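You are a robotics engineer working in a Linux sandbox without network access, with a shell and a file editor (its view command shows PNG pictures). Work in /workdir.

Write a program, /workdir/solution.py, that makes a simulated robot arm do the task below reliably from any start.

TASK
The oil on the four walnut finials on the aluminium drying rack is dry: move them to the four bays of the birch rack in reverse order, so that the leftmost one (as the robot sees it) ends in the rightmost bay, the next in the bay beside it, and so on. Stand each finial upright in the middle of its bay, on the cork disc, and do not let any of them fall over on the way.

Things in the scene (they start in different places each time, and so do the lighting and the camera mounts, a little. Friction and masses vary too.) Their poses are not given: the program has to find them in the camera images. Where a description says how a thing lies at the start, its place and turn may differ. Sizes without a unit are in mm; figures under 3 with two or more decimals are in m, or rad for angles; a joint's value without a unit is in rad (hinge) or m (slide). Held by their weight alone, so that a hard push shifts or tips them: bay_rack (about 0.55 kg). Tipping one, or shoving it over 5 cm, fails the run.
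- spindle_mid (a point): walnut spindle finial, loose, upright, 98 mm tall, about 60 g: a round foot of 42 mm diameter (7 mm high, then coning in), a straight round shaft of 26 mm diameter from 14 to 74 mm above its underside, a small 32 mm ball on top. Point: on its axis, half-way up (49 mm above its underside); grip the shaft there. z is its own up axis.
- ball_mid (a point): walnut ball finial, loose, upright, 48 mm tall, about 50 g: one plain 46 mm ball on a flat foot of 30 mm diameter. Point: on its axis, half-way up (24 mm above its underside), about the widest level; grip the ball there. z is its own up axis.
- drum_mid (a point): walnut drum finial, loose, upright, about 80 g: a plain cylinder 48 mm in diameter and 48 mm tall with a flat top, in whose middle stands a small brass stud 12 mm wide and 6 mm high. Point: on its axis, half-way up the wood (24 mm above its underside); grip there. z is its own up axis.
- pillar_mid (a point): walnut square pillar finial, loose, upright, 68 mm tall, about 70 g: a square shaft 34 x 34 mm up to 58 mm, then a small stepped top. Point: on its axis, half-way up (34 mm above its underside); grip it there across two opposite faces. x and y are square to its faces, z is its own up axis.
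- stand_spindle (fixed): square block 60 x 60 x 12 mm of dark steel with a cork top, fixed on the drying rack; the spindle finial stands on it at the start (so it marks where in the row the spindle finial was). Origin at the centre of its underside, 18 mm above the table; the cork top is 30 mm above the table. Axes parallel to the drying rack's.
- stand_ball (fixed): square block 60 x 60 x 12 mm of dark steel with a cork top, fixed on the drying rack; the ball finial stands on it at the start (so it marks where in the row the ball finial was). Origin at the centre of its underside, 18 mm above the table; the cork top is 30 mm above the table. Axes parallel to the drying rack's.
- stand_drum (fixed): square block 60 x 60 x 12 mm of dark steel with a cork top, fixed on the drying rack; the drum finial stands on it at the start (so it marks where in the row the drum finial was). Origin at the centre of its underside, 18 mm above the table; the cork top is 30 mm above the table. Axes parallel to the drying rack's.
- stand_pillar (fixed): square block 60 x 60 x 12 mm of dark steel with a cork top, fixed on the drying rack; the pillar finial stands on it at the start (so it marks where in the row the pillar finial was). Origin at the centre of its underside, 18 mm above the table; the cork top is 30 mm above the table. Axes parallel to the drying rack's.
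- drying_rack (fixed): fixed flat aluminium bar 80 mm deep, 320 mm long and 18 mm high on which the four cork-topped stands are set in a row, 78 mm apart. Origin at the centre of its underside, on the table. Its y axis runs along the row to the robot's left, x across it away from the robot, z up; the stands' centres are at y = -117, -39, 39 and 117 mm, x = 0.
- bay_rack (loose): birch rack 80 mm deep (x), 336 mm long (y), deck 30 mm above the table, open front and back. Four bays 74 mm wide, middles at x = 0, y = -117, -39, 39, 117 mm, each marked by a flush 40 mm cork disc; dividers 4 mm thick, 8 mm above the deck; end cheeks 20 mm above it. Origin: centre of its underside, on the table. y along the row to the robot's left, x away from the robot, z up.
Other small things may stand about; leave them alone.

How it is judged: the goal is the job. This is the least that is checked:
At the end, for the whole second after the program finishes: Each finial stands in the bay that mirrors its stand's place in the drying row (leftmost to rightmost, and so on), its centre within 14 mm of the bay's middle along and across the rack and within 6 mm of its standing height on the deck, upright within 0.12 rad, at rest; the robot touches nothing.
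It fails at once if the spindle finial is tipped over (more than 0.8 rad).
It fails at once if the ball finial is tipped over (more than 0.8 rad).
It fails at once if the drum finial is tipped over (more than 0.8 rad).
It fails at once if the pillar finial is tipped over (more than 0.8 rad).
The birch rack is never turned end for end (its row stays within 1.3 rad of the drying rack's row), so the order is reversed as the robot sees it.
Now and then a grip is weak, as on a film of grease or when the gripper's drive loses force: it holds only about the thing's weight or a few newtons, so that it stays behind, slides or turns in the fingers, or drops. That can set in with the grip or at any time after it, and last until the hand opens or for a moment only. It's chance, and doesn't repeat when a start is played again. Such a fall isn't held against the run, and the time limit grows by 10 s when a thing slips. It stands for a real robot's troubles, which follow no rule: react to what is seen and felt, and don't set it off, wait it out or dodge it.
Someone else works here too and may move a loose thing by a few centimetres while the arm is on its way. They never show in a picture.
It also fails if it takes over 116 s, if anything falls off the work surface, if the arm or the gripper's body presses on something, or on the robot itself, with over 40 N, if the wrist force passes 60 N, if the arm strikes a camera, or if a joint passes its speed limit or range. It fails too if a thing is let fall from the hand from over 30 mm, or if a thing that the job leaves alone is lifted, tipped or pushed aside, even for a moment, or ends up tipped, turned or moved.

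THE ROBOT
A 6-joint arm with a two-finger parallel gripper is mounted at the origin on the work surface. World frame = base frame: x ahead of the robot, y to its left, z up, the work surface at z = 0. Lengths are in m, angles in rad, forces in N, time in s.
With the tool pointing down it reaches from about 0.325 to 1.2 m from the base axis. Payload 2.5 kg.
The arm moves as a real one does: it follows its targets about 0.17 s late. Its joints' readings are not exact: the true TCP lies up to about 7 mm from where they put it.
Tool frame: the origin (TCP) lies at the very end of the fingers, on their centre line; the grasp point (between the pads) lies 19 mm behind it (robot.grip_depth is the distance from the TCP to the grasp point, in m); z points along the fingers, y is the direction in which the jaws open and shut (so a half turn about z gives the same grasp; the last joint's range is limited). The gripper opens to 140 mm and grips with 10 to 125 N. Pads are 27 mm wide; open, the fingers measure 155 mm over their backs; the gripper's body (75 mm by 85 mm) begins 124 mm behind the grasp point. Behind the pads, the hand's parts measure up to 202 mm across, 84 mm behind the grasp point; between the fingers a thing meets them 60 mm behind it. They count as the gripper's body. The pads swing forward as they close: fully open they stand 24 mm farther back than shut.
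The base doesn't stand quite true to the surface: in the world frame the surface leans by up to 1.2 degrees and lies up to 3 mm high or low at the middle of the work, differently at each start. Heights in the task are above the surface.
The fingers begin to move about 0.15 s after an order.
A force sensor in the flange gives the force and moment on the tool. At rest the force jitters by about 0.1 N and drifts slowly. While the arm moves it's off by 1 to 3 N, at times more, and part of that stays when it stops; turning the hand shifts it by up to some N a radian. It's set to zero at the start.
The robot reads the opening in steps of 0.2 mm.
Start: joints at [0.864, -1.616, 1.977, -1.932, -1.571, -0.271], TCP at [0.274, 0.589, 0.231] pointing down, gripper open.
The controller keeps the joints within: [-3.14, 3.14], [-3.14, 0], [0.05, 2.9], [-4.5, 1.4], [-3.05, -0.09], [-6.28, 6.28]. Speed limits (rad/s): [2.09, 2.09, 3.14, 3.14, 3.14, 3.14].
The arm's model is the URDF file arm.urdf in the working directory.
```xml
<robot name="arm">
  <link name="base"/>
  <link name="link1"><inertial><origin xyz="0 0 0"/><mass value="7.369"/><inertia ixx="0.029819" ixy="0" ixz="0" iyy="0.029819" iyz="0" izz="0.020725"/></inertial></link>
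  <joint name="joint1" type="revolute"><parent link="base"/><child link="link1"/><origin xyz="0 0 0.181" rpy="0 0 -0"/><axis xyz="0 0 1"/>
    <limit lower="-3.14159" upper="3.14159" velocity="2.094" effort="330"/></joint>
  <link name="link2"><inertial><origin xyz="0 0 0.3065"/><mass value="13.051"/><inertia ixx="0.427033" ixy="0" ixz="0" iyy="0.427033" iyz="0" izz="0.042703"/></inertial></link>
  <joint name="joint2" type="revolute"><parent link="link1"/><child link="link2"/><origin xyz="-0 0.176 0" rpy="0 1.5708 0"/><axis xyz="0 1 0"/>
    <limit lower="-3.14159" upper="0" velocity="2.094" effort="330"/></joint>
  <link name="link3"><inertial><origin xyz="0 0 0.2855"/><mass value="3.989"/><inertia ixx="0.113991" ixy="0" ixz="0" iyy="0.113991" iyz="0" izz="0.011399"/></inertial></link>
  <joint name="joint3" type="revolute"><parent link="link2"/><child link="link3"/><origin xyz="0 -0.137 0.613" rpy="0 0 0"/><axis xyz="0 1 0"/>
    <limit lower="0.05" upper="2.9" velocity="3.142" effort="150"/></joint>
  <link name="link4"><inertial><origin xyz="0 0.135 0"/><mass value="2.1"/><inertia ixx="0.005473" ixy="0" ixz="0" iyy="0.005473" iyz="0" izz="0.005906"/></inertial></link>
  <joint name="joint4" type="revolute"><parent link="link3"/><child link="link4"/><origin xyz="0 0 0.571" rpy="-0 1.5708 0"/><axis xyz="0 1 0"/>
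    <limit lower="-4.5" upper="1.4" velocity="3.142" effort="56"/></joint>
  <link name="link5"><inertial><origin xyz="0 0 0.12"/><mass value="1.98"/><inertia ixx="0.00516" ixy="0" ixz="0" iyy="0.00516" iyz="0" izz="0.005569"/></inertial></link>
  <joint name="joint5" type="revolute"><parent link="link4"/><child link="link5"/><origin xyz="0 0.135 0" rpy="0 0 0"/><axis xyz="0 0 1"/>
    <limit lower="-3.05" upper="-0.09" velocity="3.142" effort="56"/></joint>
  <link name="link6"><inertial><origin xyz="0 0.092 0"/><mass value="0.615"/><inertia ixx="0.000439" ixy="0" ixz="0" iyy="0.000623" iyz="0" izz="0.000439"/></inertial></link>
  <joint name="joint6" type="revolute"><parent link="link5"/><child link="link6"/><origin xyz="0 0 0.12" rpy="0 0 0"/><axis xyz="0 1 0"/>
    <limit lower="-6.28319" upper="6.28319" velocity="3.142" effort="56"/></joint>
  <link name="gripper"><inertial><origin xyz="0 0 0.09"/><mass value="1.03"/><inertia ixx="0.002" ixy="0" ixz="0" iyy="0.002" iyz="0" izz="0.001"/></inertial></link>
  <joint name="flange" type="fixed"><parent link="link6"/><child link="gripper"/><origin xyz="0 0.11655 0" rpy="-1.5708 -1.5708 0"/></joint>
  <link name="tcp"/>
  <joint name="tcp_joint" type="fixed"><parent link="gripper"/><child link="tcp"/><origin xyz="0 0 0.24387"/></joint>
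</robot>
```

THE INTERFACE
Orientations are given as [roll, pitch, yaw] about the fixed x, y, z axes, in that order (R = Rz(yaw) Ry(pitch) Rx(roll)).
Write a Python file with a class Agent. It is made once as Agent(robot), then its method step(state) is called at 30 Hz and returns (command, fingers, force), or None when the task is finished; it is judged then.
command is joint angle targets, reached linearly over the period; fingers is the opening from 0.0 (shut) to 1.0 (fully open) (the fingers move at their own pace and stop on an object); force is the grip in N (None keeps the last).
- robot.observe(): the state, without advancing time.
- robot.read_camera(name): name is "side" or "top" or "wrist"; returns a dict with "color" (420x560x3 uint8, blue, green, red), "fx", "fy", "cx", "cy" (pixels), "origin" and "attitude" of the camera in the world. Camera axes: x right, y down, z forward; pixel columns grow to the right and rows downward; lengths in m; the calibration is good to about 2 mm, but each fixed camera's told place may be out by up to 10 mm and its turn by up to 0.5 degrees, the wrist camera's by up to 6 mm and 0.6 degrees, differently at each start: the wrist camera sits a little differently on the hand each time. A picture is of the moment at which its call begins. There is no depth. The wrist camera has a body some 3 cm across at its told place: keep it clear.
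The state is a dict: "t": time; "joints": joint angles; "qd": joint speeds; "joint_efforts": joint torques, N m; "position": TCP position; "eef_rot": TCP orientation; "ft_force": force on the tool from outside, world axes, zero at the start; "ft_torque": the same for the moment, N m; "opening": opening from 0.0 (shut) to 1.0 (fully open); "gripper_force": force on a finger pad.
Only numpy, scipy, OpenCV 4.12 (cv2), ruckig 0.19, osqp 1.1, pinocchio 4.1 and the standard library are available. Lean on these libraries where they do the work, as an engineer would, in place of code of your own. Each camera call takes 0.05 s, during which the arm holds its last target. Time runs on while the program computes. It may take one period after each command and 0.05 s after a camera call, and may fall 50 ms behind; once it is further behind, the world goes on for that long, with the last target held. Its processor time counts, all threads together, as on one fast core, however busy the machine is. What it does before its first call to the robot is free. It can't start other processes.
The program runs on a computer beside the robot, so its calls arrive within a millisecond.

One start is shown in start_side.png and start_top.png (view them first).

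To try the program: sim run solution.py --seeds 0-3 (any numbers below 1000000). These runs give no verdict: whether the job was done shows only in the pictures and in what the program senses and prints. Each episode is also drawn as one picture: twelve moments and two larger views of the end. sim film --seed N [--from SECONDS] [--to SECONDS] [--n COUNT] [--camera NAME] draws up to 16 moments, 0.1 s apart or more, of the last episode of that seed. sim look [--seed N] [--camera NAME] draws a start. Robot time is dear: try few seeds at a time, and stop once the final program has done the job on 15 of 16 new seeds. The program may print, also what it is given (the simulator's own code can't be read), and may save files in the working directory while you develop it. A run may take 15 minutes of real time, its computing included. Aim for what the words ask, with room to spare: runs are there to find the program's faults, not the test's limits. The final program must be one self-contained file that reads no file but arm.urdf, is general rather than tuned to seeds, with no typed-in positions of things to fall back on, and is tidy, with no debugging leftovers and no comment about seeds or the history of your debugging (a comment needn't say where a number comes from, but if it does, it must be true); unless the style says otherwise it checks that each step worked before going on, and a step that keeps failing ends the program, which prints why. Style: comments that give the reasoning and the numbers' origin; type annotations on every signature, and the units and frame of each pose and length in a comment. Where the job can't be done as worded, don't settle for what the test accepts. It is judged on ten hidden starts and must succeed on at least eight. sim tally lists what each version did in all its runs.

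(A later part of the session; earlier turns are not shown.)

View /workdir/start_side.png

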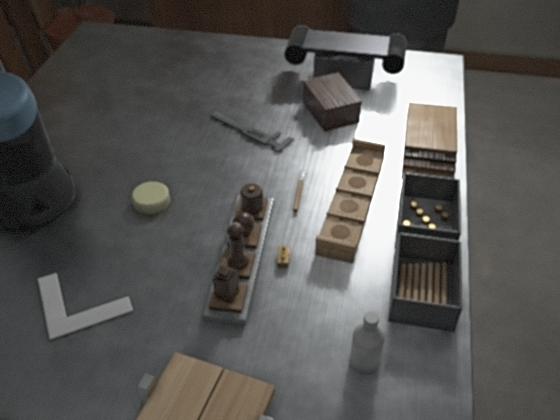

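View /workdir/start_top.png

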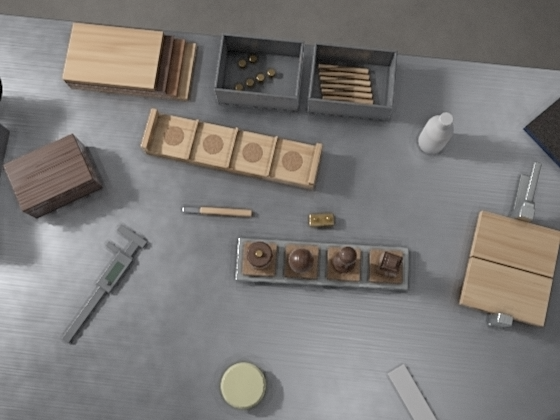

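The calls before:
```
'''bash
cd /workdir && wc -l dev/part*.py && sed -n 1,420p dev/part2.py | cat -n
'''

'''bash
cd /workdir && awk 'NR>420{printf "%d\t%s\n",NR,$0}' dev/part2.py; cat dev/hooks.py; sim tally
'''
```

```text
  446 dev/part1.py
  889 dev/part2.py
 1335 total
     1	
     2	
     3	# ------------------------------------------------------------------------------------ motion
     4	
     5	PERIOD = 1 / 30  # s
     6	GRIP_FORCE = 18.0  # N: over 20 times a finial's weight, yet light enough to yield in a knock
     7	TRAVEL_SPEED = 0.45  # m/s, empty and above everything
     8	NEAR_SPEED = 0.12  # m/s, beside things
     9	CARRY_SPEED = 0.20  # m/s: a finial that lands at about 0.35 m/s has the energy to topple
    10	TOUCH_SPEED = 0.008  # m/s: in spite of the arm's lag, contact then peaks at about 15 N
    11	TOUCH_FORCE = 4.5  # N: at such speeds the sensor wanders by 1 to 2 N
    12	BUMP_FORCE = 12.0  # N: well above the sensor's error in motion, well below the 40 N limit
    13	
    14	
    15	class Setback(Exception):
    16	    """A step did not work; it is worth looking again and retrying."""
    17	
    18	
    19	class WeakGrip(Setback):
    20	    """The force on the pads has fallen while they hold a finial."""
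    21	
    22	
    23	class GiveUp(Exception):
    24	    """The job cannot go on."""
    25	
    26	
    27	class Arm:
    28	    """Straight-line moves of the TCP, and the fingers."""
    29	
    30	    def __init__(self) -> None:
    31	        self.model = pin.buildModelFromUrdf("arm.urdf")
    32	        self.data = self.model.createData()
    33	        self.frame = self.model.getFrameId("tcp")
    34	        self.state: dict[str, Any] = {}  # the latest from the robot
    35	        self.joints = np.zeros(6)  # rad, commanded
    36	        self.goal = SE3.Identity()  # of the TCP, commanded
    37	        self.gap_goal = MAX_GAP  # m, commanded
    38	        self.least_gap: float | None = None  # m, while holding: any closer and the thing is gone
    39	        self.watch_grip = False  # whether a fall in the pads' force is to stop the arm
    40	
    41	    @property
    42	    def tcp(self) -> SE3:
    43	        """The TCP's pose by the joint readings."""
    44	        return pose_of(self.state["position"], self.state["eef_rot"])
    45	
    46	    @property
    47	    def gap(self) -> float:
    48	        """The measured distance between the pads (m)."""
    49	        return self.state["opening"] * MAX_GAP
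    50	
    51	    def solve(self, target: SE3, joints: Array) -> Array | None:
    52	        """The joint angles near `joints` that put the TCP at `target`; None if out of range."""
    53	        for _ in range(20):
    54	            jacobian = pin.computeFrameJacobian(self.model, self.data, joints, self.frame, pin.LOCAL)
    55	            pin.framesForwardKinematics(self.model, self.data, joints)
    56	            error = pin.log6(self.data.oMf[self.frame].actInv(target)).vector
    57	            if np.linalg.norm(error) < 1e-6:
    58	                margin = np.minimum(joints - self.model.lowerPositionLimit,
    59	                                    self.model.upperPositionLimit - joints)
    60	                return joints if margin.min() > 0.05 else None
    61	            joints = joints + np.clip(np.linalg.lstsq(jacobian, error)[0], -0.4, 0.4)
    62	        return None
    63	
    64	    def can_follow(self, targets: Sequence[SE3]) -> bool:
    65	        """Whether the TCP can pass through `targets` with the wrist clear of base and table."""
    66	        joints = self.joints
    67	        for start, end in itertools.pairwise([self.goal, *targets]):
    68	            for share in np.linspace(0.1, 1, 10):
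    69	                joints = self.solve(between(start, end, share), joints)
    70	                if joints is None:
    71	                    return False
    72	                wrist = np.array([self.data.oMi[i].translation for i in (4, 5, 6)])
    73	                # Wide margins, as the model gives no thickness for the links or the base.
    74	                lowest = np.where(np.hypot(wrist[:, 0], wrist[:, 1]) < 0.24, 0.38, 0.20)
    75	                if np.any(wrist[:, 2] < lowest):
    76	                    return False
    77	        return True
    78	
    79	    def hold(self, seconds: float = PERIOD) -> Steps:
    80	        """Keep the present targets, watching that a held finial stays held."""
    81	        for _ in range(round(seconds / PERIOD)):
    82	            yield self.joints, self.gap_goal / MAX_GAP, GRIP_FORCE
    83	            if self.least_gap is not None and self.gap < self.least_gap:
    84	                self.least_gap, self.watch_grip = None, False
    85	                raise Setback("it slipped out of the fingers")
    86	            # A sound grip keeps within about 10 % of its order.
    87	            if self.watch_grip and self.state["gripper_force"] < 0.75 * GRIP_FORCE:
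    88	                self.watch_grip = False
    89	                raise WeakGrip("the grip is weak")
    90	
    91	    def aim(self, target: SE3) -> Steps:
    92	        """Command the TCP to `target`: in one period, or more if a joint would go too fast."""
    93	        joints = self.solve(target, self.joints)
    94	        if joints is None:
    95	            raise GiveUp("the arm cannot reach where it has to go")
    96	        periods = np.max(np.abs(joints - self.joints) / (0.7 * PERIOD * self.model.velocityLimit))
    97	        self.goal = target
    98	        for stage in np.linspace(self.joints, joints, int(periods) + 2)[1:]:
    99	            self.joints = stage
   100	            yield from self.hold()
   101	
   102	    def move(self, target: SE3, speed: float, settle: bool = True) -> Steps:
   103	        """Take the TCP straight to `target` at up to `speed` (m/s); back off from a bump."""
   104	        start, rest_force = self.goal, self.state["ft_force"]
   105	        distance = np.linalg.norm(target.translation - start.translation)
   106	        swing = np.linalg.norm(pin.log3(start.rotation.T @ target.rotation))
   107	        # Two synchronised axes, distance (m) and angle (rad), share one jerk-limited profile.
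   108	        wish, profile = ruckig.InputParameter(2), ruckig.Trajectory(2)
   109	        wish.target_position = [distance + 1e-6, swing]
   110	        wish.max_velocity = [speed, 1.2]
   111	        wish.max_acceleration = [max(3 * speed, 0.6), 3.5]
   112	        wish.max_jerk = [8.0, 25.0]
   113	        wish.synchronization = ruckig.Synchronization.Phase
   114	        ruckig.Ruckig(2).calculate(wish, profile)
   115	        for time in np.arange(PERIOD, profile.duration + PERIOD, PERIOD):
   116	            share = profile.at_time(min(time, profile.duration))[0][0] / wish.target_position[0]
   117	            yield from self.aim(between(start, target, share))
   118	            yield from self.guard(rest_force)
   119	        for _ in range(30 if settle else 0):
   120	            if self.arrived():
   121	                break
   122	            yield from self.hold()
   123	            yield from self.guard(rest_force)
   124	
   125	    def guard(self, rest_force: Array) -> Steps:
   126	        """On a bump, stop and give way to it by 4 mm. `rest_force` (N) is from before the move."""
   127	        force = self.state["ft_force"]
   128	        # A force that eases, as on lifting from a contact, is no bump.
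   129	        if np.linalg.norm(force) > np.linalg.norm(rest_force) + BUMP_FORCE:
   130	            self.watch_grip = False
   131	            yield from self.aim(shift(*(0.004 * force / np.linalg.norm(force))) * self.tcp)
   132	            yield from self.hold(0.3)
   133	            raise Setback("the hand bumped into something")
   134	
   135	    def arrived(self) -> bool:
   136	        """Whether the arm is within 0.4 mm and 0.002 rad of its target."""
   137	        error = self.goal.actInv(self.tcp)
   138	        return (np.linalg.norm(error.translation) < 0.0004
   139	                and np.linalg.norm(pin.log3(error.rotation)) < 0.002)
   140	
   141	    def rise_to(self, z: float, speed: float, settle: bool = False) -> Steps:
   142	        """Go straight up until the TCP is at least at height `z` (m)."""
   143	        if z > self.goal.translation[2] + 0.001:
   144	            yield from self.move(at_height(self.goal, z), speed, settle)
   145	
   146	    def touch_down(self, expected: float, lowest: float) -> Steps:
   147	        """Creep down until contact, which is `expected` at that TCP height (m), or to `lowest`.
   148	
   149	        All the way is felt, since what is held may slide at any time and so touch early.
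   150	        """
   151	        forces = [self.state["ft_force"][2]]
   152	        while (z := self.goal.translation[2]) > lowest:
   153	            speed = TOUCH_SPEED * (1 if z < expected + 0.006 else 2)
   154	            yield from self.aim(shift(z=-speed * PERIOD) * self.goal)
   155	            forces.append(self.state["ft_force"][2])
   156	            # Compared with the last half second, so that drift is not taken for contact.
   157	            if forces[-1] - np.median(forces[-15:]) > TOUCH_FORCE:
   158	                yield from self.aim(at_height(self.goal, self.tcp.translation[2]))
   159	                break
   160	        yield from self.hold(0.2)
   161	
   162	    def fingers(self, gap: float) -> Steps:
   163	        """Move the pads to `gap` (m) and wait until they are there or stopped by something."""
   164	        self.gap_goal, self.least_gap, self.watch_grip = gap, None, False
   165	        gaps = []
   166	        for _ in range(75):
   167	            yield from self.hold()
   168	            gaps.append(self.gap)
   169	            # They start 0.15 s late, so standing still means nothing in the first 0.3 s.
   170	            if abs(self.gap - gap) < 0.001 or (len(gaps) > 9 and np.ptp(gaps[-4:]) < 0.0003):
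   171	                return
   172	
   173	    def grip(self, width: float) -> Steps:
   174	        """Close on a thing about `width` (m) wide, and from then on watch for its loss."""
   175	        yield from self.fingers(0.0)
   176	        if abs(self.gap - width) > 0.009:
   177	            raise Setback(f"the fingers closed to {1000 * self.gap:.0f} mm")
   178	        self.least_gap = self.gap - 0.007  # the step from the spindle's knob to its shaft is 6 mm
   179	
   180	
   181	# --------------------------------------------------------------------------------------- job
   182	
   183	# The tool's frame in a finial's or rack's: pointing down, jaws along x (across the row, where
   184	# the racks are open), the wrist camera on the +y side.
   185	TOOL_DOWN = turn(roll=np.pi, yaw=np.pi / 2)
   186	SURVEY_HEIGHT = 0.28  # m, TCP: the wrist camera then sees a whole rack
   187	FIND_HEIGHT = 0.20  # m, TCP: the wrist camera then sees about 0.15 m all round
   188	TRAVEL_HEIGHT = DECK + SPINDLE.height + 0.025  # m, TCP: the tips clear the tallest finial
   189	SWING_HEIGHT = 0.23  # m, TCP: a held finial clears the others however it is turned
   190	CLUTTER_HEIGHT = 0.08  # m: assumed for whatever stands away from the racks
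   191	LITTER_HEIGHT = 0.015  # m: assumed for the small things that lie between the racks
   192	CARRY_LIFT = CHEEK + 0.010  # m from the deck to a carried foot: clears the whole birch rack
   193	FINGER_ROOM = 0.018  # m between each open pad and the finial
   194	PLACED_WITHIN = 0.007  # m from the bay's middle: half of what the task allows
   195	UPRIGHT = np.cos(0.3)  # a finial's axis is at least this near vertical if it stands
   196	MIN_SUPPORT = 0.5  # of `refine`: true fits mostly reach 0.6 or more, false ones about 0.3
   197	MIN_QUALITY = 0.85  # of `quality`: true fits reach 1.5 in the open, about 1.0 in a dark corner
   198	ATTEMPTS = 5  # per finial
   199	FIXED = 1e-4  # the spread of a coordinate that a fit must leave alone
   200	
   201	
   202	def upright_at(position: Array, rack: SE3, yaw: float = 0.0) -> SE3:
   203	    """A pose at `position` (m), level with `rack` and turned by `yaw` (rad) against it."""
   204	    return SE3(rack.rotation, position) * turn(yaw=yaw)
   205	
   206	
   207	def grasp(finial: Finial) -> SE3:
   208	    """The TCP's pose for gripping the standing `finial`, in the finial's frame."""
   209	    return shift(z=finial.tip_height - pad_retreat(finial.width)) * TOOL_DOWN
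   210	
   211	
   212	def sees_whole_rack(view: View) -> bool:
   213	    """Whether the wrist `view` was taken from SURVEY_HEIGHT, where the camera is 0.5 m up."""
   214	    return view.pose.translation[2] > 0.47
   215	
   216	
   217	def spins(finial: Finial, pose: SE3) -> list[SE3]:
   218	    """`pose`, turned about its z axis every way that makes `finial` look different."""
   219	    yaws = np.linspace(-np.pi / 4, np.pi / 4, 8, endpoint=False) if finial is PILLAR else [0.0]
   220	    return [pose * turn(yaw=yaw) for yaw in yaws]
   221	
   222	
   223	class Scene:
   224	    """Where everything is, as last seen."""
   225	
   226	    def __init__(self) -> None:
   227	        self.stands = SE3.Identity()  # the drying rack
   228	        self.rack = SE3.Identity()  # the birch rack
   229	        self.where: dict[Finial, SE3] = {}
   230	        self.bay: dict[Finial, int] = {}  # the index in ROW of the bay each finial belongs in
   231	        self.litter = KDTree(np.zeros((0, 2)))  # x, y (m) of small things near a dropped finial
   232	        self.other_walnut = KDTree(np.zeros((0, 2)))  # x, y (m) of walnut that is no finial
   233	
   234	    def finial_parts(self, without: Finial | None = None) -> list[Array]:
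   235	        """The finials' convex parts (m)."""
   236	        return [part for finial, pose in self.where.items() if finial is not without
   237	                for part in placed(finial.shape, pose)]
   238	
   239	    def bay_pose(self, finial: Finial) -> SE3:
   240	        """The pose in which `finial` should end."""
   241	        return self.rack * shift(0, ROW[self.bay[finial]], DECK)
   242	
   243	    def stands_up(self, finial: Finial) -> bool:
   244	        """Whether `finial` is upright."""
   245	        return self.where[finial].rotation[2, 2] > UPRIGHT
   246	
   247	    def in_bay(self, finial: Finial) -> bool:
   248	        """Whether `finial` is upright in the middle of its bay."""
   249	        error = self.bay_pose(finial).actInv(self.where[finial])
   250	        return np.linalg.norm(error.translation) < PLACED_WITHIN and error.rotation[2, 2] > 0.995
   251	
   252	    # Seeing
   253	
   254	    def fit_rack(self, shape: Shape, guess: SE3, views: Sequence[View], level_known: bool) -> SE3:
   255	        """The pose of a rack that is within 50 mm and 0.2 rad of `guess`."""
   256	        others = self.finial_parts()
   257	        # The table may be 3 mm off level and lean 0.02 rad, and the arm err by 7 mm.
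   258	        height, lean = (FIXED, FIXED) if level_known else (0.008, 0.01)
   259	        spread = (0.005, 0.005, height, lean, lean, 0.03)
   260	        pose, _ = search(shape, [guess * turn(yaw=a) for a in np.linspace(-0.2, 0.2, 11)],
   261	                         grid(0.05, 0.05, 0, step=0.004), views, others, spacing=14.0)
   262	        pose, _ = refine(shape, pose, spread, views, others)
   263	        # The long sides dominate that fit but say nothing about the place along the row, so scan
   264	        # along it, starting from the old place and leaving that only for a clearly better one.
   265	        pose = pose * shift(y=pose.actInv(guess).translation[1])
   266	        _, unmoved_score = search(shape, [pose], np.zeros((1, 3)), views, others)
   267	        reach = 0.09 if sees_whole_rack(views[0]) else 0.05
   268	        along = np.outer(np.arange(-reach, reach, 0.001), pose.rotation[:, 1])
   269	        moved, score = search(shape, [pose], along, views, others)
   270	        pose, support = refine(shape, moved if score > unmoved_score + 0.01 else pose, spread,
   271	                               views, others)
   272	        if support < MIN_SUPPORT:
   273	            raise Setback("a rack is not where it was seen before")
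   274	        # Close up, 28 mm one way looks just like 50 mm the other: the bays repeat every 78 mm.
   275	        if not sees_whole_rack(views[0]) and abs(guess.actInv(pose).translation[1]) > 0.028:
   276	            raise Setback("the rack has moved too far to tell its bays apart")
   277	        return pose
   278	
   279	    def identify(self, views: Sequence[View]) -> None:
   280	        """Tell which finial is on which stand, and so in which bay each belongs."""
   281	        found = [[search(f.shape, spins(f, self.stands * shift(0, y, DECK)),
   282	                         grid(0.024, 0.018, 0, step=0.002), views) for f in FINIALS] for y in ROW]
   283	        scores = np.array([[score for _, score in row] for row in found])
   284	        for stand, kind in zip(*linear_sum_assignment(scores, maximize=True)):
   285	            self.where[FINIALS[kind]] = found[stand][kind][0]
   286	            self.bay[FINIALS[kind]] = len(ROW) - 1 - stand
   287	
   288	    def update_rack(self, view: View, held: Finial | None = None) -> None:
   289	        """See where the birch rack is now: someone may have moved it, with what stands on it."""
   290	        before = self.rack
   291	        standing = {finial: before.actInv(pose) for finial, pose in self.where.items()
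   292	                    if finial is not held and np.all(
   293	                        np.abs(before.actInv(pose).translation - DECK * UP) < (0.04, 0.168, 0.004))}
   294	        # The shadow around a finial would pass for a disc, so only empty bays' discs are sought.
   295	        discs = [disc for disc, y in zip(BAY_RACK.marks["cork"], ROW)
   296	                 if all(abs(pose.translation[1] - y) > 0.04 for pose in standing.values())]
   297	        shape = replace(BAY_RACK, marks=BAY_RACK.marks | {"cork": discs})
   298	        self.rack = self.fit_rack(shape, before, [view], level_known=True)
   299	        self.where.update({finial: self.rack * pose for finial, pose in standing.items()})
   300	
   301	    def locate(self, finial: Finial, views: Sequence[View]) -> None:
   302	        """See where `finial` stands now, within 45 mm of where it stood."""
   303	        shape, before, others = finial.shape, self.where[finial], self.finial_parts(without=finial)
   304	        rough, _ = search(shape, spins(finial, before), grid(0.045, 0.045, 0, step=0.0025),
   305	                          views, others)
   306	        spread = (0.004, 0.004, FIXED, FIXED, FIXED, 0.2 if finial is PILLAR else FIXED)
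   307	        fits = [refine(shape, guess, spread, views, others) for guess in (before, rough)]
   308	        pose, support = max(fits, key=lambda fit: quality(shape, *fit, views, others))
   309	        if support < MIN_SUPPORT or quality(shape, pose, support, views, others) < MIN_QUALITY:
   310	            raise Setback("it does not stand where it was seen before")
   311	        if abs(self.floor_at(pose.translation) - pose.translation[2]) > 0.010:
   312	            raise Setback("it has left what it stood on")
   313	        self.where[finial] = pose
   314	
   315	    def note_clutter(self, top: View) -> None:
   316	        """Note what else is of walnut at the start, so that it is never taken for a finial."""
   317	        own = [apply(self.stands, box((-0.09, 0.09), (-0.2, 0.2), (0, TRAVEL_HEIGHT)))]
   318	        spots = top.on_level(patch_pixels((top.maps["walnut"] > 0.5) & top.clear_of(own)), DECK)
   319	        self.other_walnut = KDTree(spots[:, :2])
   320	
   321	    def strays(self, finial: Finial, view: View) -> list[Array]:
   322	        """The pixels of walnut patches that could be `finial`, nearest its last place first."""
   323	        mask = (view.maps["walnut"] > 0.5) & view.clear_of(self.finial_parts(without=finial))
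   324	        mask = cv2.morphologyEx(mask.astype(np.uint8), cv2.MORPH_OPEN, np.ones((5, 5), np.uint8))
   325	        _, _, stats, centres = cv2.connectedComponentsWithStats(mask)
   326	        areas = stats[:, cv2.CC_STAT_AREA] * (view.pose.translation[2] / view.focal[0]) ** 2
   327	        # From any side a finial covers 1200 to 4000 mm2; part of it may be hidden.
   328	        centres = centres[(areas > 0.0004) & (areas < 0.006)]
   329	        # The top camera, which saw the other walnut, may be 20 mm out.
   330	        apart, _ = self.other_walnut.query(view.on_level(centres, DECK)[:, :2])
   331	        last = view.project(self.where[finial].translation)
   332	        return sorted(centres[apart > 0.03], key=lambda pixel: np.linalg.norm(pixel - last))
   333	
   334	    def locate_anyhow(self, finial: Finial, views: Sequence[View]) -> bool:
   335	        """Look for `finial` in any attitude, anywhere in two `views`; return whether it is there."""
   336	        # Only walnut's hue counts here: a dark gap beside a rack must not pass for it.
   337	        shape = replace(finial.shape, colour="walnut")
   338	        others, middle = self.finial_parts(without=finial), shift(z=finial.height / 2)
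   339	        # Its middle is near where the rays through its patches meet, 10 to 90 mm up.
   340	        meetings = [(np.linalg.norm(a - b), (a + b) / 2)
   341	                    for pixels in itertools.product(*(self.strays(finial, v)[:2] for v in views))
   342	                    for z in self.table_height() + np.arange(0.01, 0.09, 0.002)
   343	                    for a, b in [map(View.on_level, views, pixels, (z, z))]]
   344	        miss, centre = min(meetings, key=lambda meeting: meeting[0], default=(np.inf, None))
   345	        if miss > 0.02:
   346	            return False
   347	        start = upright_at(centre, self.stands)
   348	        # Sides that mirror the table leave only the top in the patch, so look lower too.
   349	        offsets = (grid(0.0075, 0.0075, 0, step=0.0025)[:, None]
   350	                   + np.outer(np.arange(-0.032, 0.009, 0.008), UP)).reshape(-1, 3)
   351	        spread = (0.005, 0.005, 0.005, 0.1, 0.1, 0.15 if finial is PILLAR else FIXED)
   352	        fits = []
   353	        # Standing; leaning on something; on the rim of its foot; on its side; propped foot-high.
   354	        for tilt in (0.0, 0.4, 0.8, 1.2, 1.57, 1.9):
   355	            headings = np.linspace(0, 2 * np.pi, 24 if tilt > 1 else 12, endpoint=False)
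   356	            tipped = [start * turn(yaw=h) * turn(roll=tilt) for h in (headings if tilt else [0.0])]
   357	            # A pillar that is well over lies on a face.
   358	            guesses = tipped if tilt > 1 else [p for pose in tipped for p in spins(finial, pose)]
   359	            rough, _ = search(shape, [pose * middle.inverse() for pose in guesses], offsets, views,
   360	                              others, spacing=9.0)
   361	            pose, support = refine(shape, rough, spread, views, others, pivot=finial.height / 2)
   362	            # A half-way tilt needs something to lean on, so it has to fit clearly better; and
   363	            # the deeper a pose sinks into the table, beyond 3 mm of error, the less it counts.
   364	            sunk = self.table_height() - np.vstack(placed(shape, pose))[:, 2].min() - 0.003
   365	            unlikely = 0.2 * (0.15 < np.arccos(pose.rotation[2, 2]) < 1.1) + 30 * max(sunk, 0)
   366	            fits.append((quality(shape, pose, support, views, others) - unlikely, pose))
   367	        best, pose = max(fits, key=lambda fit: fit[0])
   368	        if best < MIN_QUALITY:
   369	            return False
   370	        # A ball cannot rest between standing and lying on its rim, which is 1.2 rad over.
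   371	        if pose.rotation[2, 2] > (np.cos(0.6) if finial is BALL else UPRIGHT):
   372	            foot = (pose * middle).translation - middle.translation
   373	            self.where[finial] = upright_at(np.r_[foot[:2], self.floor_at(foot)], self.stands)
   374	            self.locate(finial, views)
   375	        else:
   376	            self.where[finial] = pose
   377	        self.note_litter(views)
   378	        return True
   379	
   380	    def note_litter(self, views: Sequence[View]) -> None:
   381	        """Note the wooden and brass things on the table, for the fingers to keep off them."""
   382	        known = self.finial_parts() + placed(BAY_RACK, self.rack) + placed(STANDS, self.stands)
   383	        spots = [view.on_level(patch_pixels((view.maps["wood"] > 0.8) & view.clear_of(known)),
   384	                               self.table_height() + LITTER_HEIGHT / 2) for view in views]
   385	        self.litter = KDTree(np.vstack(spots)[:, :2])
   386	
   387	    # Planning
   388	
   389	    def table_height(self) -> float:
   390	        """The table's height (m) between the racks."""
   391	        return (self.rack.translation[2] + self.stands.translation[2]) / 2
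   392	
   393	    def ground(self, points: Array, margin: float = 0.0) -> Array:
   394	        """The height (m) of the table or the racks' tops under `points` (n, 3; m); the racks
   395	        are taken `margin` (m) wider all round."""
   396	        heights = np.full(len(points), self.table_height())
   397	        for rack, half_x, half_y, top in ((self.stands, 0.04, 0.16, 0.018),  # the bar
   398	                                          (self.stands, 0.03, 0.147, DECK),  # the stands, as one
   399	                                          (self.rack, 0.04, 0.168, DECK)):
   400	            x, y, z = apply(rack.inverse(), points).T
   401	            inside = (np.abs(x) < half_x + margin) & (np.abs(y) < half_y + margin)
   402	            heights[inside] = (points[:, 2] - z + top)[inside]
   403	        return heights
   404	
   405	    def floor_at(self, point: Array) -> float:
   406	        """The height (m) of the surface that a finial with its foot near `point` (m) stands on.
   407	
   408	        Within 10 mm of a rack's edge that may be either the rack or the table.
   409	        """
   410	        heights = [self.ground(point[None], margin)[0] for margin in (-0.01, 0.01)]
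   411	        return min(heights, key=lambda height: abs(height - point[2]))
   412	
   413	    def near_racks(self, points: Array) -> Array:
   414	        """Which `points` (n, 3; m) are over the racks or between them, where nothing tall stands."""
   415	        corners = np.vstack([apply(rack, box((-0.07, 0.07), (-0.2, 0.2), (0,)))
   416	                             for rack in (self.rack, self.stands)])
   417	        sides = ConvexHull(corners[:, :2]).equations
   418	        return np.all(points[:, :2] @ sides[:, :2].T + sides[:, 2] < 0, axis=1)
   419	
   420	    def clearance(self, points: Array, finial: Finial) -> float:
```

```text
421	        """The least height (m) of `points` (m) above all that is known but `finial`."""
422	        margin = 0.003  # m: how well their places are known
423	        heights = self.ground(points, margin)
424	        x, y, _ = np.abs(apply(self.rack.inverse(), points)).T
425	        on_rack = (x < 0.04 + margin) & (y < 0.168 + margin)
426	        divider = np.minimum(y, np.abs(y - 0.078)) < 0.002 + margin
427	        heights += on_rack * np.where(y > 0.154 - margin, CHEEK, DIVIDER * divider)
428	        littered = self.litter.query(points[:, :2])[0] < 2 * margin
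429	        heights[littered] = np.maximum(heights[littered], self.table_height() + LITTER_HEIGHT)
430	        for part in self.finial_parts(without=finial):
431	            low, high = part.min(axis=0) - 2 * margin, part.max(axis=0) + 2 * margin
432	            over = np.all((points[:, :2] > low[:2]) & (points[:, :2] < high[:2]), axis=1)
433	            heights[over] = np.maximum(heights[over], high[2])
434	        return float(np.min(points[:, 2] - heights))
435	
436	    def risk(self, points: Array) -> float:
437	        """How deep (m) `points` (m) dip into the unmeasured clutter away from the racks."""
438	        return float(np.max(CLUTTER_HEIGHT - points[~self.near_racks(points), 2], initial=0.0))
439	
440	    def choose_grip(self, finial: Finial) -> tuple[SE3, float]:
441	        """A grip of the standing `finial` with room for the hand, as square to the row as may be.
442	
443	        Turns the finial's frame to suit, and returns the TCP's pose in that frame and how far (m)
444	        to open. Beside a rack, where a finial may have dropped, the grip may be higher than usual.
445	        """
446	        pose = self.where[finial]
447	        square = -pin.rpy.matrixToRpy(self.stands.actInv(pose).rotation)[2]
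448	        if finial is PILLAR:
449	            yaws = sorted(np.arange(-2, 3) * np.pi / 2, key=lambda yaw: abs(yaw - square))[:2]
450	        else:
451	            yaws = square + np.array([0, 1, -1, 2, -2, 3, -3, 4]) * np.pi / 8
452	        # The ball's widest level has to stay between the pads.
453	        rises = (0.0, 0.010) if finial is BALL else (0.0, 0.012, 0.020, 0.026)
454	        for room, rise, yaw in itertools.product((FINGER_ROOM, 0.010, 0.005), rises, yaws):
455	            grip, gap = shift(z=rise) * grasp(finial), finial.width + 2 * room
456	            hand = np.vstack([hand_points(gap), hand_points(finial.width)])
457	            if self.clearance(apply(pose * turn(yaw=yaw) * grip, hand), finial) > 0.002:
458	                self.where[finial] = pose * turn(yaw=yaw)
459	                return grip, gap
460	        raise GiveUp(f"there is no room for the fingers beside the {finial.name} finial")
461	
462	    def route(self, finial: Finial) -> tuple[list[Array], float]:
463	        """Corners (x, y; m) of the way to the bay, and the height (m) for the foot along it.
464	
465	        A finial that drops should land low and on the flat table, and one that slides should
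466	        catch on nothing. So the way leads between the two racks where there is room, and over
467	        other finials only where there is not.
468	        """
469	        start, end = self.where[finial].translation[:2], self.bay_pose(finial).translation[:2]
470	        side = np.sign(self.stands.actInv(self.rack).translation[0])
471	        out, back = side * self.stands.rotation[:2, 0], -side * self.rack.rotation[:2, 0]
472	        jaw = (finial.width + PAD_THICKNESS) / 2 * out
473	        circles = ((0, finial.radius), (jaw, PAD_HALF_WIDTH), (-jaw, PAD_HALF_WIDTH))
474	        lowest = max(self.stands.translation[2], self.rack.translation[2]) + DECK + CARRY_LIFT
475	        if not self.near_racks(self.where[finial].translation[None])[0]:
476	            lowest = TRAVEL_HEIGHT
477	        options = []
478	        for leave, enter in itertools.product((0.0, 0.05, 0.065, 0.08), repeat=2):
479	            corners = [start, start + leave * out, end + enter * back, end]
480	            path = np.vstack([np.linspace(a, b, 30) for a, b in itertools.pairwise(corners)])
481	            height = lowest
482	            for other, pose in self.where.items():
483	                centre = apply(pose, other.height / 2 * UP)
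484	                reach = other.radius if self.stands_up(other) else other.height / 2 + 0.01
485	                room = min(np.linalg.norm(path + offset - centre[:2], axis=1).min() - radius
486	                           for offset, radius in circles)
487	                if other is not finial and room < reach + 0.010:
488	                    height = max(height, centre[2] + other.height / 2 + 0.020)
489	            steps = np.linalg.norm(np.diff(path, axis=0), axis=1)
490	            ground = self.ground(np.c_[path[1:], np.zeros(len(steps))], margin=0.005)
491	            over_rack = ground > self.table_height() + DECK / 2
492	            cost = 8 * height + 2 * steps[over_rack].sum() + steps.sum()
493	            options.append((cost, corners[1:], height))
494	        return min(options, key=lambda option: option[0])[1:]
495	
496	    def righting_plans(self, finial: Finial) -> list[tuple[SE3, SE3, float]]:
497	        """Ways to stand the fallen `finial` up, best first: (grip, spot, gap).
498	
499	        `grip` is the TCP's pose in the finial's frame, `spot` where to stand it, `gap` (m) how far
500	        to open. The jaws' axis is level, and the turn about it is shared out: the hand leans one
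501	        way to take the finial and the other way to stand it, so its body never comes low.
502	        """
503	        pose = self.where[finial]
504	        # Spin the frame so that its x axis, the jaws', is level and the tilt about it positive.
505	        spin = np.arctan2(-pose.rotation[2, 0], pose.rotation[2, 1])
506	        pose = pose * turn(yaw=np.pi / 2 * round(spin / (np.pi / 2)) if finial is PILLAR else spin)
507	        self.where[finial] = pose
508	        tilt = np.arccos(pose.rotation[2, 2])
509	        bay = self.bay_pose(finial)
510	        sites = [site for site in [bay, *(self.stands * shift(0, y, DECK) for y in ROW)]
511	                 if all(other is finial or np.linalg.norm(site.actInv(p).translation[:2]) > 0.06
512	                        for other, p in self.where.items())]
513	        shut = hand_points(finial.width)
514	        # How far the tips reach past its axis, and where along it (m). Flat faces allow more.
515	        depths = (0.019, 0.014, 0.009, 0.005) + (0.0, -0.005, -0.009) * (finial is PILLAR)
516	        alongs = (0.0,) if finial is BALL else (0.0, -0.009, 0.009)
517	        leans = (0.25, 0.5, 0.8, 0.95, 1.1)  # rad from the vertical, as the hand stands it up
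518	        plans = []
519	        for lean, flip, along in itertools.product(leans, (0.0, np.pi), alongs):
520	            # With less lean than 0.7 rad the pads would only graze the spindle's knob.
521	            if abs(tilt - lean) > 1.0 or (finial is SPINDLE and lean < 0.7):
522	                continue
523	            # The deepest grip, with the widest opening, that leaves the fingers room.
524	            for depth, room in itertools.product(depths, (0.014, 0.009, 0.005)):
525	                grip = (shift(z=finial.height / 2 + along) * turn(roll=-lean) * turn(yaw=flip)
526	                        * shift(z=-depth) * TOOL_DOWN)
527	                gap = finial.width + 2 * room
528	                hand = np.vstack([shut, hand_points(gap)])
529	                taking = apply(pose * grip, hand)
530	                if self.clearance(taking, finial) > 0.002:
531	                    break
532	            else:
533	                continue
534	            for site, yaw in itertools.product(sites, np.linspace(-np.pi, np.pi, 12, endpoint=False)):
535	                spot = site * turn(yaw=yaw)
536	                standing = apply(spot * grip, hand)
537	                if self.clearance(standing, finial) > 0.003:
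538	                    swing = np.linalg.norm(pin.log3(TOOL_DOWN.rotation.T @ (spot * grip).rotation))
539	                    # Safety first, then the bay over a stand, a firm grip and a short swing.
540	                    cost = (self.risk(taking) + self.risk(standing) + 0.01 * (site is not bay)
541	                            - depth - room + abs(along) / 2
542	                            + 0.01 * abs(lean - tilt / 2) + 0.002 * swing)
543	                    plans.append((cost, (grip, spot, gap)))
544	        return [plan for _, plan in sorted(plans, key=lambda plan: plan[0])]
545	
546	
547	class Agent:
548	    """The job, written as one generator that yields a command each control period."""
549	
550	    def __init__(self, robot: Any) -> None:
551	        self.robot = robot
552	        self.arm = Arm()
553	        self.scene = Scene()
554	        self.mount_fix = SE3.Identity()  # tool frame: from the told to the true wrist camera
555	        self.home = SE3.Identity()  # the TCP at the start, out of the top camera's way
556	        self.held: SE3 | None = None  # tool frame: the finial in the fingers, if there is one
557	        self.taken_from = SE3.Identity()  # where that finial was when gripped
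558	        self.job = self.run()
559	
560	    def step(self, state: dict[str, Any]) -> Command | None:
561	        """One control period."""
562	        self.arm.state = state
563	        return next(self.job, None)
564	
565	    def run(self) -> Steps:
566	        """Survey, move every finial that is not in its bay, and inspect, until all are."""
567	        arm, scene = self.arm, self.scene
568	        arm.joints, arm.goal, self.home = np.array(arm.state["joints"]), arm.tcp, arm.tcp
569	        try:
570	            yield from self.survey()
571	            for _ in range(3):
572	                # From right to left: the wrist camera looks to the left, so it always has an
573	                # empty bay's disc or the end cheek ahead to place the rack by.
574	                for finial in sorted(FINIALS, key=scene.bay.get):
575	                    yield from self.transfer(finial)
576	                yield from self.inspect()
577	                if all(scene.in_bay(finial) for finial in FINIALS):
578	                    print("Done: all four finials stand in their bays.")
579	                    return
580	            raise GiveUp("the inspection keeps finding finials out of place")
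581	        except (GiveUp, Setback) as reason:
582	            print(f"Stopped: {reason}.")
583	
584	    # Looking
585	
586	    def picture(self, name: str = "wrist") -> View:
587	        """Take a picture. The arm must be at rest for the wrist camera."""
588	        tcp, gap = self.arm.tcp, self.arm.gap
589	        shot = self.robot.read_camera(name)
590	        view = View(colour_maps(shot["color"]), np.array([shot["fx"], shot["fy"]]),
591	                    np.array([shot["cx"], shot["cy"]]), pose_of(shot["origin"], shot["attitude"]),
592	                    [apply(tcp, part) for part in pads(gap) + linkages(gap)])
593	        if name == "wrist":
594	            view.pose = tcp * self.mount_fix * tcp.inverse() * view.pose
595	        return view
596	
597	    def view_of_rack(self, rack: SE3, aside: float = 0.0) -> Steps:
598	        """Fetch a picture of a whole rack, from `aside` (m) along its x axis."""
599	        # 30 mm along the row centres the rack in the picture of the offset, tilted camera.
600	        yield from self.arm.move(rack * shift(aside, 0.03, SURVEY_HEIGHT) * TOOL_DOWN, TRAVEL_SPEED)
601	        return self.picture()
602	
603	    def survey(self) -> Steps:
604	        """Find both racks, calibrate the wrist camera and tell which finial stands where."""
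605	        scene = self.scene
606	        views, tcps = [self.picture()], [self.arm.tcp]
607	        top = self.picture("top")
608	        stands, stands_score = rough_rack(STANDS, top)
609	        rack, rack_score = rough_rack(BAY_RACK, top, placed(STANDS, stands))
610	        if min(stands_score, rack_score) < 0.35:  # a rack in plain view scores 0.65 to 0.9
611	            raise GiveUp("the top camera does not show both racks")
612	        yield from self.arm.rise_to(SURVEY_HEIGHT, TRAVEL_SPEED)
613	        for pose, aside in ((rack, 0.0), (stands, -0.06), (stands, 0.06)):
614	            views.append((yield from self.view_of_rack(pose, aside)))
615	            tcps.append(self.arm.tcp)
616	
617	        self.mount_fix, support = mount_error(views, tcps[0].actInv(views[0].pose))
618	        if support < MIN_SUPPORT:
619	            raise GiveUp("the finger pads cannot be made out in the wrist pictures")
620	        for view, tcp in zip(views, tcps):
621	            view.pose = tcp * self.mount_fix * tcp.inverse() * view.pose
622	        scene.rack = scene.fit_rack(BAY_RACK, rack, views[1:2], level_known=False)
623	        scene.stands = scene.fit_rack(STANDS, stands, views[2:], level_known=False)
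624	        scene.identify(views[2:])
625	        scene.note_clutter(top)
626	
627	    def see_in_hand(self, finial: Finial, view: View) -> bool:
628	        """Update `self.held`; return whether the finial could be made out.
629	
630	        Between flat pads it slides along them with its weight and turns about the jaws' axis.
631	        """
632	        tcp, shape, pivot = self.arm.tcp, finial.shape, shift(z=finial.contact)
633	        before = tcp * self.held
634	        spread = (0.001, 0.0005, 0.004, FIXED if finial is BALL else 0.05, FIXED, FIXED)
635	        pose, support = refine(shape, before, spread, [view], pivot=finial.contact)
636	        if support < 0.8:
637	            tilts = [0.0] if finial is BALL else np.linspace(-0.6, 0.6, 13)  # a ball's doesn't show
638	            rough, _ = search(shape, [before * pivot * turn(roll=a) * pivot.inverse() for a in tilts],
639	                              np.outer(np.arange(0.004, -0.045, -0.002), UP), [view])
640	            other, other_support = refine(shape, rough, spread, [view], pivot=finial.contact)
641	            if other_support > support + 0.15:
642	                pose, support = other, other_support
643	        change = before.actInv(pose)
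644	        # The fit's own scatter: 3.5 mm sideways at the foot, 5 mm in height, 0.08 rad.
645	        moved = (np.linalg.norm(change.translation[:2]) > 0.0035 or abs(change.translation[2]) > 0.005
646	                 or np.linalg.norm(pin.log3(change.rotation)) > 0.08)
647	        self.scene.where[finial] = pose if moved and support > MIN_SUPPORT else before
648	        self.held = tcp.actInv(self.scene.where[finial])
649	        return support > (MIN_SUPPORT if moved else 0.35)
650	
651	    def find(self, finial: Finial) -> Steps:
652	        """Find `finial` in any attitude: near its last place, else where the top camera sees it."""
653	        arm, scene = self.arm, self.scene
654	        yield from arm.rise_to(FIND_HEIGHT, CARRY_SPEED)
655	        arm.gap_goal = MAX_GAP
656	        if (yield from self.look_around(finial, scene.where[finial].translation)):
657	            return
658	        yield from arm.rise_to(SURVEY_HEIGHT, TRAVEL_SPEED)
< truncated lines 239-309 >
...     yield from arm.rise_to(SWING_HEIGHT, CARRY_SPEED)
730	                yield from arm.move(at_height(back, SWING_HEIGHT), CARRY_SPEED)
731	            if arm.goal.translation[2] > back.translation[2] + CARRY_LIFT + 0.010:
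732	                yield from arm.move(shift(z=CARRY_LIFT) * back, NEAR_SPEED)
733	            yield from self.set_down(finial, self.taken_from.translation[2])
734	            self.scene.where[finial] = self.taken_from
735	        self.held = None
736	        if arm.gap_goal == 0:
737	            yield from arm.fingers(finial.width + 0.020)
738	        yield from self.withdraw()
739	        return still_held
740	
741	    def withdraw(self) -> Steps:
742	        """Draw the open hand back along its fingers, then up clear of all finials."""
743	        arm = self.arm
744	        if arm.goal.rotation[2, 2] > -UPRIGHT and arm.goal.translation[2] < TRAVEL_HEIGHT:
745	            yield from arm.move(arm.goal * shift(z=-0.06), NEAR_SPEED, settle=False)
746	        yield from arm.rise_to(TRAVEL_HEIGHT, CARRY_SPEED, settle=True)
747	
748	    def pick(self, finial: Finial) -> Steps:
749	        """Grip the standing `finial` and lift it just clear."""
750	        arm, scene = self.arm, self.scene
751	        grip, arm.gap_goal = scene.choose_grip(finial)
752	        yield from arm.move(at_height(scene.where[finial] * grip, TRAVEL_HEIGHT), TRAVEL_SPEED)
753	        # It may be moved while the hand is on its way, so look before each stretch: from above
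754	        # all finials, with the tips just above this one, and with the pads beside it.
755	        scene.locate(finial, [self.picture()])
756	        grip, arm.gap_goal = scene.choose_grip(finial)
757	        for stage in (at_height(grip, finial.height + 0.010), grip):
758	            for _ in range(3):
759	                yield from arm.move(scene.where[finial] * stage, NEAR_SPEED)
760	                scene.locate(finial, [self.picture()])
761	                if np.linalg.norm(arm.goal.actInv(scene.where[finial] * stage).translation) < 0.002:
762	                    break
763	        yield from arm.grip(finial.width)
764	        # Closing has centred it, and it still stands: its look now is the mark for later slips.
765	        self.taken_from, _ = refine(finial.shape, arm.tcp * grip.inverse(),
766	                                    (0.001, 0.003, FIXED, FIXED, FIXED, FIXED), [self.picture()],
767	                                    scene.finial_parts(without=finial))
768	        self.held = arm.tcp.actInv(self.taken_from)
769	        arm.watch_grip = True
770	        yield from arm.move(shift(z=CARRY_LIFT) * arm.goal, NEAR_SPEED)
771	        # Here a bad grip is cheap to mend: the finial is still right above a flat place.
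772	        gripped = self.held
773	        if not self.see_in_hand(finial, self.picture()) or not self.held.isApprox(gripped, 1e-6):
774	            raise Setback("it slid in the fingers")
775	
776	    def keep_up(self, finial: Finial, height: float) -> Steps:
777	        """Look at the held `finial` and raise the hand until its foot is at `height` (m) again.
778	
779	        Returns the last picture. A foot left hanging low would shove the light birch rack
780	        along with too little force to be felt.
781	        """
782	        view = self.picture()
783	        if self.see_in_hand(finial, view):
784	            lack = height - self.scene.where[finial].translation[2]
785	        else:  # at worst it hangs from the very tips
786	            lack = height + finial.height - self.arm.goal.translation[2]
787	        if lack > 0.004:
788	            yield from self.arm.move(shift(z=lack) * self.arm.goal, NEAR_SPEED)
789	            view = self.picture()
790	            self.see_in_hand(finial, view)
791	        return view
792	
793	    def carry(self, finial: Finial) -> Steps:
794	        """Take the held `finial` to above its bay, making up for any slip seen on the way."""
795	        arm, scene = self.arm, self.scene
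796	        corners, height = scene.route(finial)
797	        while corners:
798	            if np.linalg.norm(corners[0] - scene.where[finial].translation[:2]) < 0.01:
799	                corners.pop(0)
800	                continue
801	            try:
802	                yield from self.keep_up(finial, height)
803	                level = max(height, scene.where[finial].translation[2])
804	                target = upright_at(np.r_[corners[0], level], scene.rack)
805	                yield from arm.move(target * self.held.inverse(), CARRY_SPEED)
806	                scene.where[finial] = target
807	            except WeakGrip:
808	                # Near its start it is put back at once. Further on there is no flat place nearer
809	                # than the bay: stop, lest a sliding foot be dragged, then look and go on.
810	                if self.near_start():
811	                    raise
812	                yield from arm.move(arm.goal, CARRY_SPEED)
813	        arm.watch_grip = False  # from here the bay is the nearest place to put it down
814	
815	    def near_start(self) -> bool:
816	        """Whether the held finial is within 50 mm, seen from above, of where it was taken."""
817	        foot = (self.arm.tcp * self.held).translation
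818	        return np.linalg.norm((foot - self.taken_from.translation)[:2]) < 0.05
819	
820	    def set_down(self, finial: Finial, floor: float) -> Steps:
821	        """Lower the held `finial` by feel until its frame's origin is at height `floor` (m)."""
822	        above_foot = -(self.arm.goal.rotation @ self.held.translation)[2]
823	        # In a weak grip it slides up unfelt, so go on to 6 mm below the usual grip height:
824	        # the tips are still clear of the surface there, and the finial must be on it.
825	        usual = min(above_foot, grasp(finial).translation[2])
826	        yield from self.arm.touch_down(floor + above_foot, floor + usual - 0.006)
827	
828	    def place(self, finial: Finial) -> Steps:
829	        """Stand the held `finial` in its bay, let go and see where it stands."""
830	        arm, scene = self.arm, self.scene
831	        for attempt in range(3):
832	            deck = scene.bay_pose(finial).translation[2]
833	            scene.update_rack((yield from self.keep_up(finial, deck + CARRY_LIFT)), finial)
834	            # Aiming the finial, not the hand, undoes any turn it has made in the fingers.
835	            bay = scene.bay_pose(finial)
836	            height = bay.actInv(scene.where[finial]).translation[2]
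837	            yield from arm.move(bay * shift(z=height) * self.held.inverse(), NEAR_SPEED)
838	            if height > CARRY_LIFT + 0.010:
839	                yield from arm.move(bay * shift(z=CARRY_LIFT) * self.held.inverse(), NEAR_SPEED / 2)
840	            yield from self.set_down(finial, deck)
841	            # Before letting go, make sure that the rack was not moved during the descent.
842	            scene.where[finial] = arm.tcp * self.held
843	            scene.update_rack(self.picture(), finial)
844	            error = scene.bay_pose(finial).actInv(scene.where[finial]).translation
845	            # Contact well above the deck is a divider or an unseen slide: worth a second look.
846	            if np.linalg.norm(error[:2]) < 0.005 and (error[2] < 0.006 or attempt > 0):
847	                break
848	        else:
849	            raise Setback("its bay keeps moving")
850	        yield from arm.fingers(finial.width + 2 * FINGER_ROOM)
851	        self.held, scene.where[finial] = None, scene.bay_pose(finial)
852	        yield from self.withdraw()
853	        view = self.picture()
854	        scene.update_rack(view)
855	        scene.locate(finial, [view])
856	
857	    def stand_up(self, finial: Finial) -> Steps:
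858	        """Take the fallen `finial` and stand it in its bay or on a free stand."""
859	        arm, scene = self.arm, self.scene
860	        level = upright_at(np.zeros(3), scene.stands) * TOOL_DOWN
861	        for grip, spot, gap in scene.righting_plans(finial)[:200]:  # a few seconds' checking
862	            take, stand = scene.where[finial] * grip, spot * grip
863	            before, over = take * shift(z=-0.06), at_height(stand, SWING_HEIGHT)
864	            done = shift(*over.translation) * level
865	            if arm.can_follow([at_height(before, SWING_HEIGHT), before, take,
866	                               at_height(take, SWING_HEIGHT), over, stand, over, done]):
867	                break
868	        else:
869	            raise GiveUp(f"the {finial.name} finial lies where the hand cannot stand it up")
870	        arm.gap_goal = gap
871	        yield from arm.move(at_height(before, SWING_HEIGHT), TRAVEL_SPEED, settle=False)
872	        yield from arm.move(before, CARRY_SPEED)
873	        # It may have rolled on meanwhile.
874	        _, support = refine(finial.shape, scene.where[finial], (0.003,) * 3 + (0.02,) * 3,
875	                            [self.picture()], scene.finial_parts(without=finial))
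876	        if support < 0.35:
877	            raise Setback("it does not lie where it was seen before")
878	        yield from arm.move(take, NEAR_SPEED / 2)
879	        yield from arm.grip(finial.width)
880	        self.held, self.taken_from = grip.inverse(), scene.where[finial]
881	        yield from arm.rise_to(SWING_HEIGHT, CARRY_SPEED)
882	        yield from arm.move(over, CARRY_SPEED)
883	        yield from arm.move(shift(z=0.020) * stand, CARRY_SPEED)
884	        yield from arm.touch_down(stand.translation[2], stand.translation[2] - 0.008)
885	        yield from arm.fingers(gap)
886	        self.held, scene.where[finial] = None, spot
887	        yield from self.withdraw()
888	        yield from arm.rise_to(SWING_HEIGHT, CARRY_SPEED)
889	        yield from arm.move(done, TRAVEL_SPEED, settle=False)


# ======== dev hooks
import pickle as _pk, time as _tm, os as _os
np.set_printoptions(suppress=True,precision=1)
_A=[None];_LOG=[];_TAG=str(_tm.time_ns());_LAST=[0]
def _f(p): return f"{np.round(p.translation*1000,1)}{np.round(np.degrees(pin.rpy.matrixToRpy(p.rotation)),1)}"
def _t(): return f"{_A[0].arm.state['t']:5.1f}"
_L=[]
def _p(*a): _L.append(' '.join(map(str,a)))
_print=print
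def print(*a): _print(*a);_p('>>>',*a)
_search,_refine=search,refine
def search(*a,**k):
    r=_search(*a,**k);_LAST[0]=r[1];return r
def refine(shape,guess,spread,views,others=(),pivot=0.):
    r=_refine(shape,guess,spread,views,others,pivot)
    n=next((f.name for f in FINIALS if f.shape.parts is shape.parts),'stands' if shape is STANDS else 'rack' if shape.parts is BAY_RACK.parts else 'pads')
    import sys;c=sys._getframe(1).f_code.co_name
    ref=''
    if c in('see_in_hand','pick'):
        f=next(f for f in FINIALS if f.shape.parts is shape.parts);ref='slip'+_f(grasp(f)*_A[0].arm.tcp.actInv(r[0]))+f" gap {_A[0].arm.gap*1000:.1f} F {_A[0].arm.state['gripper_force']:.0f}"
    _p(_t(),f'#{len(_LOG)-1}',c,n,ref or _f(r[0]),f'sc {_LAST[0]:.2f} su {r[1]:.2f}')
    _LOG[-1]['fits'].append((n,r[0].homogeneous,views[-1].pose.homogeneous if n!='pads' else None))
    return r
class _R:
    def __init__(s,r): s.r=r;s.grip_depth=r.grip_depth
    def observe(s): return s.r.observe()
    def read_camera(s,n):
        c=s.r.read_camera(n);a=_A[0]
        _LOG.append(dict(name=n,shot=c,st=a.arm.state,fix=a.mount_fix.homogeneous,fits=[],where={f.name:p.homogeneous for f,p in a.scene.where.items()},rack=a.scene.rack.homogeneous,stands=a.scene.stands.homogeneous));return c
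_td=Arm.touch_down
def _td2(s,e,low):
    yield from _td(s,e,low);_p(_t(),f'touch at {1000*(s.tcp.translation[2]-e):.1f} over expected; {1000*(s.tcp.translation[2]-low):.1f} over lowest')
Arm.touch_down=_td2
_ro=Scene.route
def _ro2(s,*a):
    r=_ro(s,*a);_p(_t(),'route',np.round(np.array(r[0])*1000).tolist(),round(r[1]*1000));return r
Scene.route=_ro2
_rp=Scene.righting_plans
def _rp2(s,f):
    r=_rp(s,f);_p(_t(),'plans',len(r),_f(s.where[f]),*([_f(r[0][0]),_f(r[0][1]),r[0][2]] if r else []));return r
Scene.righting_plans=_rp2
_q=quality
def quality(*a):
    r=_q(*a)
    import sys
    if sys._getframe(1).f_code.co_name=='locate_anyhow':_p('      q',round(r,2))
    return r
_Agent=Agent
class Agent(_Agent):
    def __init__(s,robot):
        _A[0]=s;s.tr=[];super().__init__(_R(robot))
    def step(s,st):
        s.tr.append(np.r_[st['t'],st['position'],st['ft_force'],st['opening']*.14,st['gripper_force']])
        try: r=super().step(st)
        except Exception:
            import traceback;print(traceback.format_exc());r=None
        if r is None or (len(s.tr)%3==0):
            open(f'data/r_{_TAG}.txt','a').write(''.join(l+'\n' for l in _L));_L.clear()
            while len(_LOG)-(r is not None)>getattr(s,'n',0):
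                s.n=getattr(s,'n',0)+1
                with open(f'data/r_{_TAG}.pkl','ab') as f:_pk.dump(_LOG[s.n-1],f)
        if r is None:
            np.save(f'data/r_{_TAG}.npy',np.array(s.tr))
            T=np.array(s.tr);k=np.flatnonzero((T[1:,8]<.6*GRIP_FORCE)&(T[:-1,8]>.8*GRIP_FORCE)&(T[1:,7]-T[:-1,7]<.0012));_print('force dips',T[k,0])
            _print(_TAG,'mount',s.mount_fix.translation*1000,{f.name:(int(s.scene.bay[f]),np.round(s.scene.bay_pose(f).actInv(p).translation*1000,1).tolist()) for f,p in s.scene.where.items()})
        return r
versions 1-6: 12 runs
version 7, dev/run.py: 4 runs, on seeds 5-8; peak wrist force 16 N, highest fall 0 mm, largest shift of a thing to be left alone 0 mm
version 8, dev/run.py: 2 runs, on seeds 9-10; peak wrist force 19 N, highest fall 36 mm, largest shift of a thing to be left alone 0 mm
version 9, dev/run.py: 2 runs, on seeds 11-12; peak wrist force 12 N, highest fall 34 mm, largest shift of a thing to be left alone 16 mm
version 10, dev/run.py: 1 runs, on seeds 9; peak wrist force 40 N, highest fall 35 mm, largest shift of a thing to be left alone 0 mm
version 11, dev/run.py: 2 runs, on seeds 12-13; peak wrist force 34 N, highest fall 21 mm, largest shift of a thing to be left alone 4 mm
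version 12, dev/run.py: 1 runs, on seeds 14; peak wrist force 10 N, highest fall 2 mm, largest shift of a thing to be left alone 0 mm
version 13, dev/run.py: 1 runs, on seeds 15; peak wrist force 11 N, highest fall 0 mm, largest shift of a thing to be left alone 0 mm
version 14, dev/run.py: 1 runs, on seeds 14; peak wrist force 11 N, highest fall 6 mm, largest shift of a thing to be left alone 0 mm
version 15, dev/run.py: 1 runs, on seeds 13; peak wrist force 16 N, highest fall 21 mm, largest shift of a thing to be left alone 26 mm
version 16, dev/run.py: 2 runs, on seeds 16-17; peak wrist force 15 N, highest fall 30 mm, largest shift of a thing to be left alone 0 mm
version 17, dev/run.py: 2 runs, on seeds 18-19; peak wrist force 17 N, highest fall 45 mm, largest shift of a thing to be left alone 0 mm
version 18, dev/run.py: 2 runs, on seeds 20-21; peak wrist force 3 N, highest fall 45 mm, largest shift of a thing to be left alone 0 mm
The program as it stands hasn't run.
```

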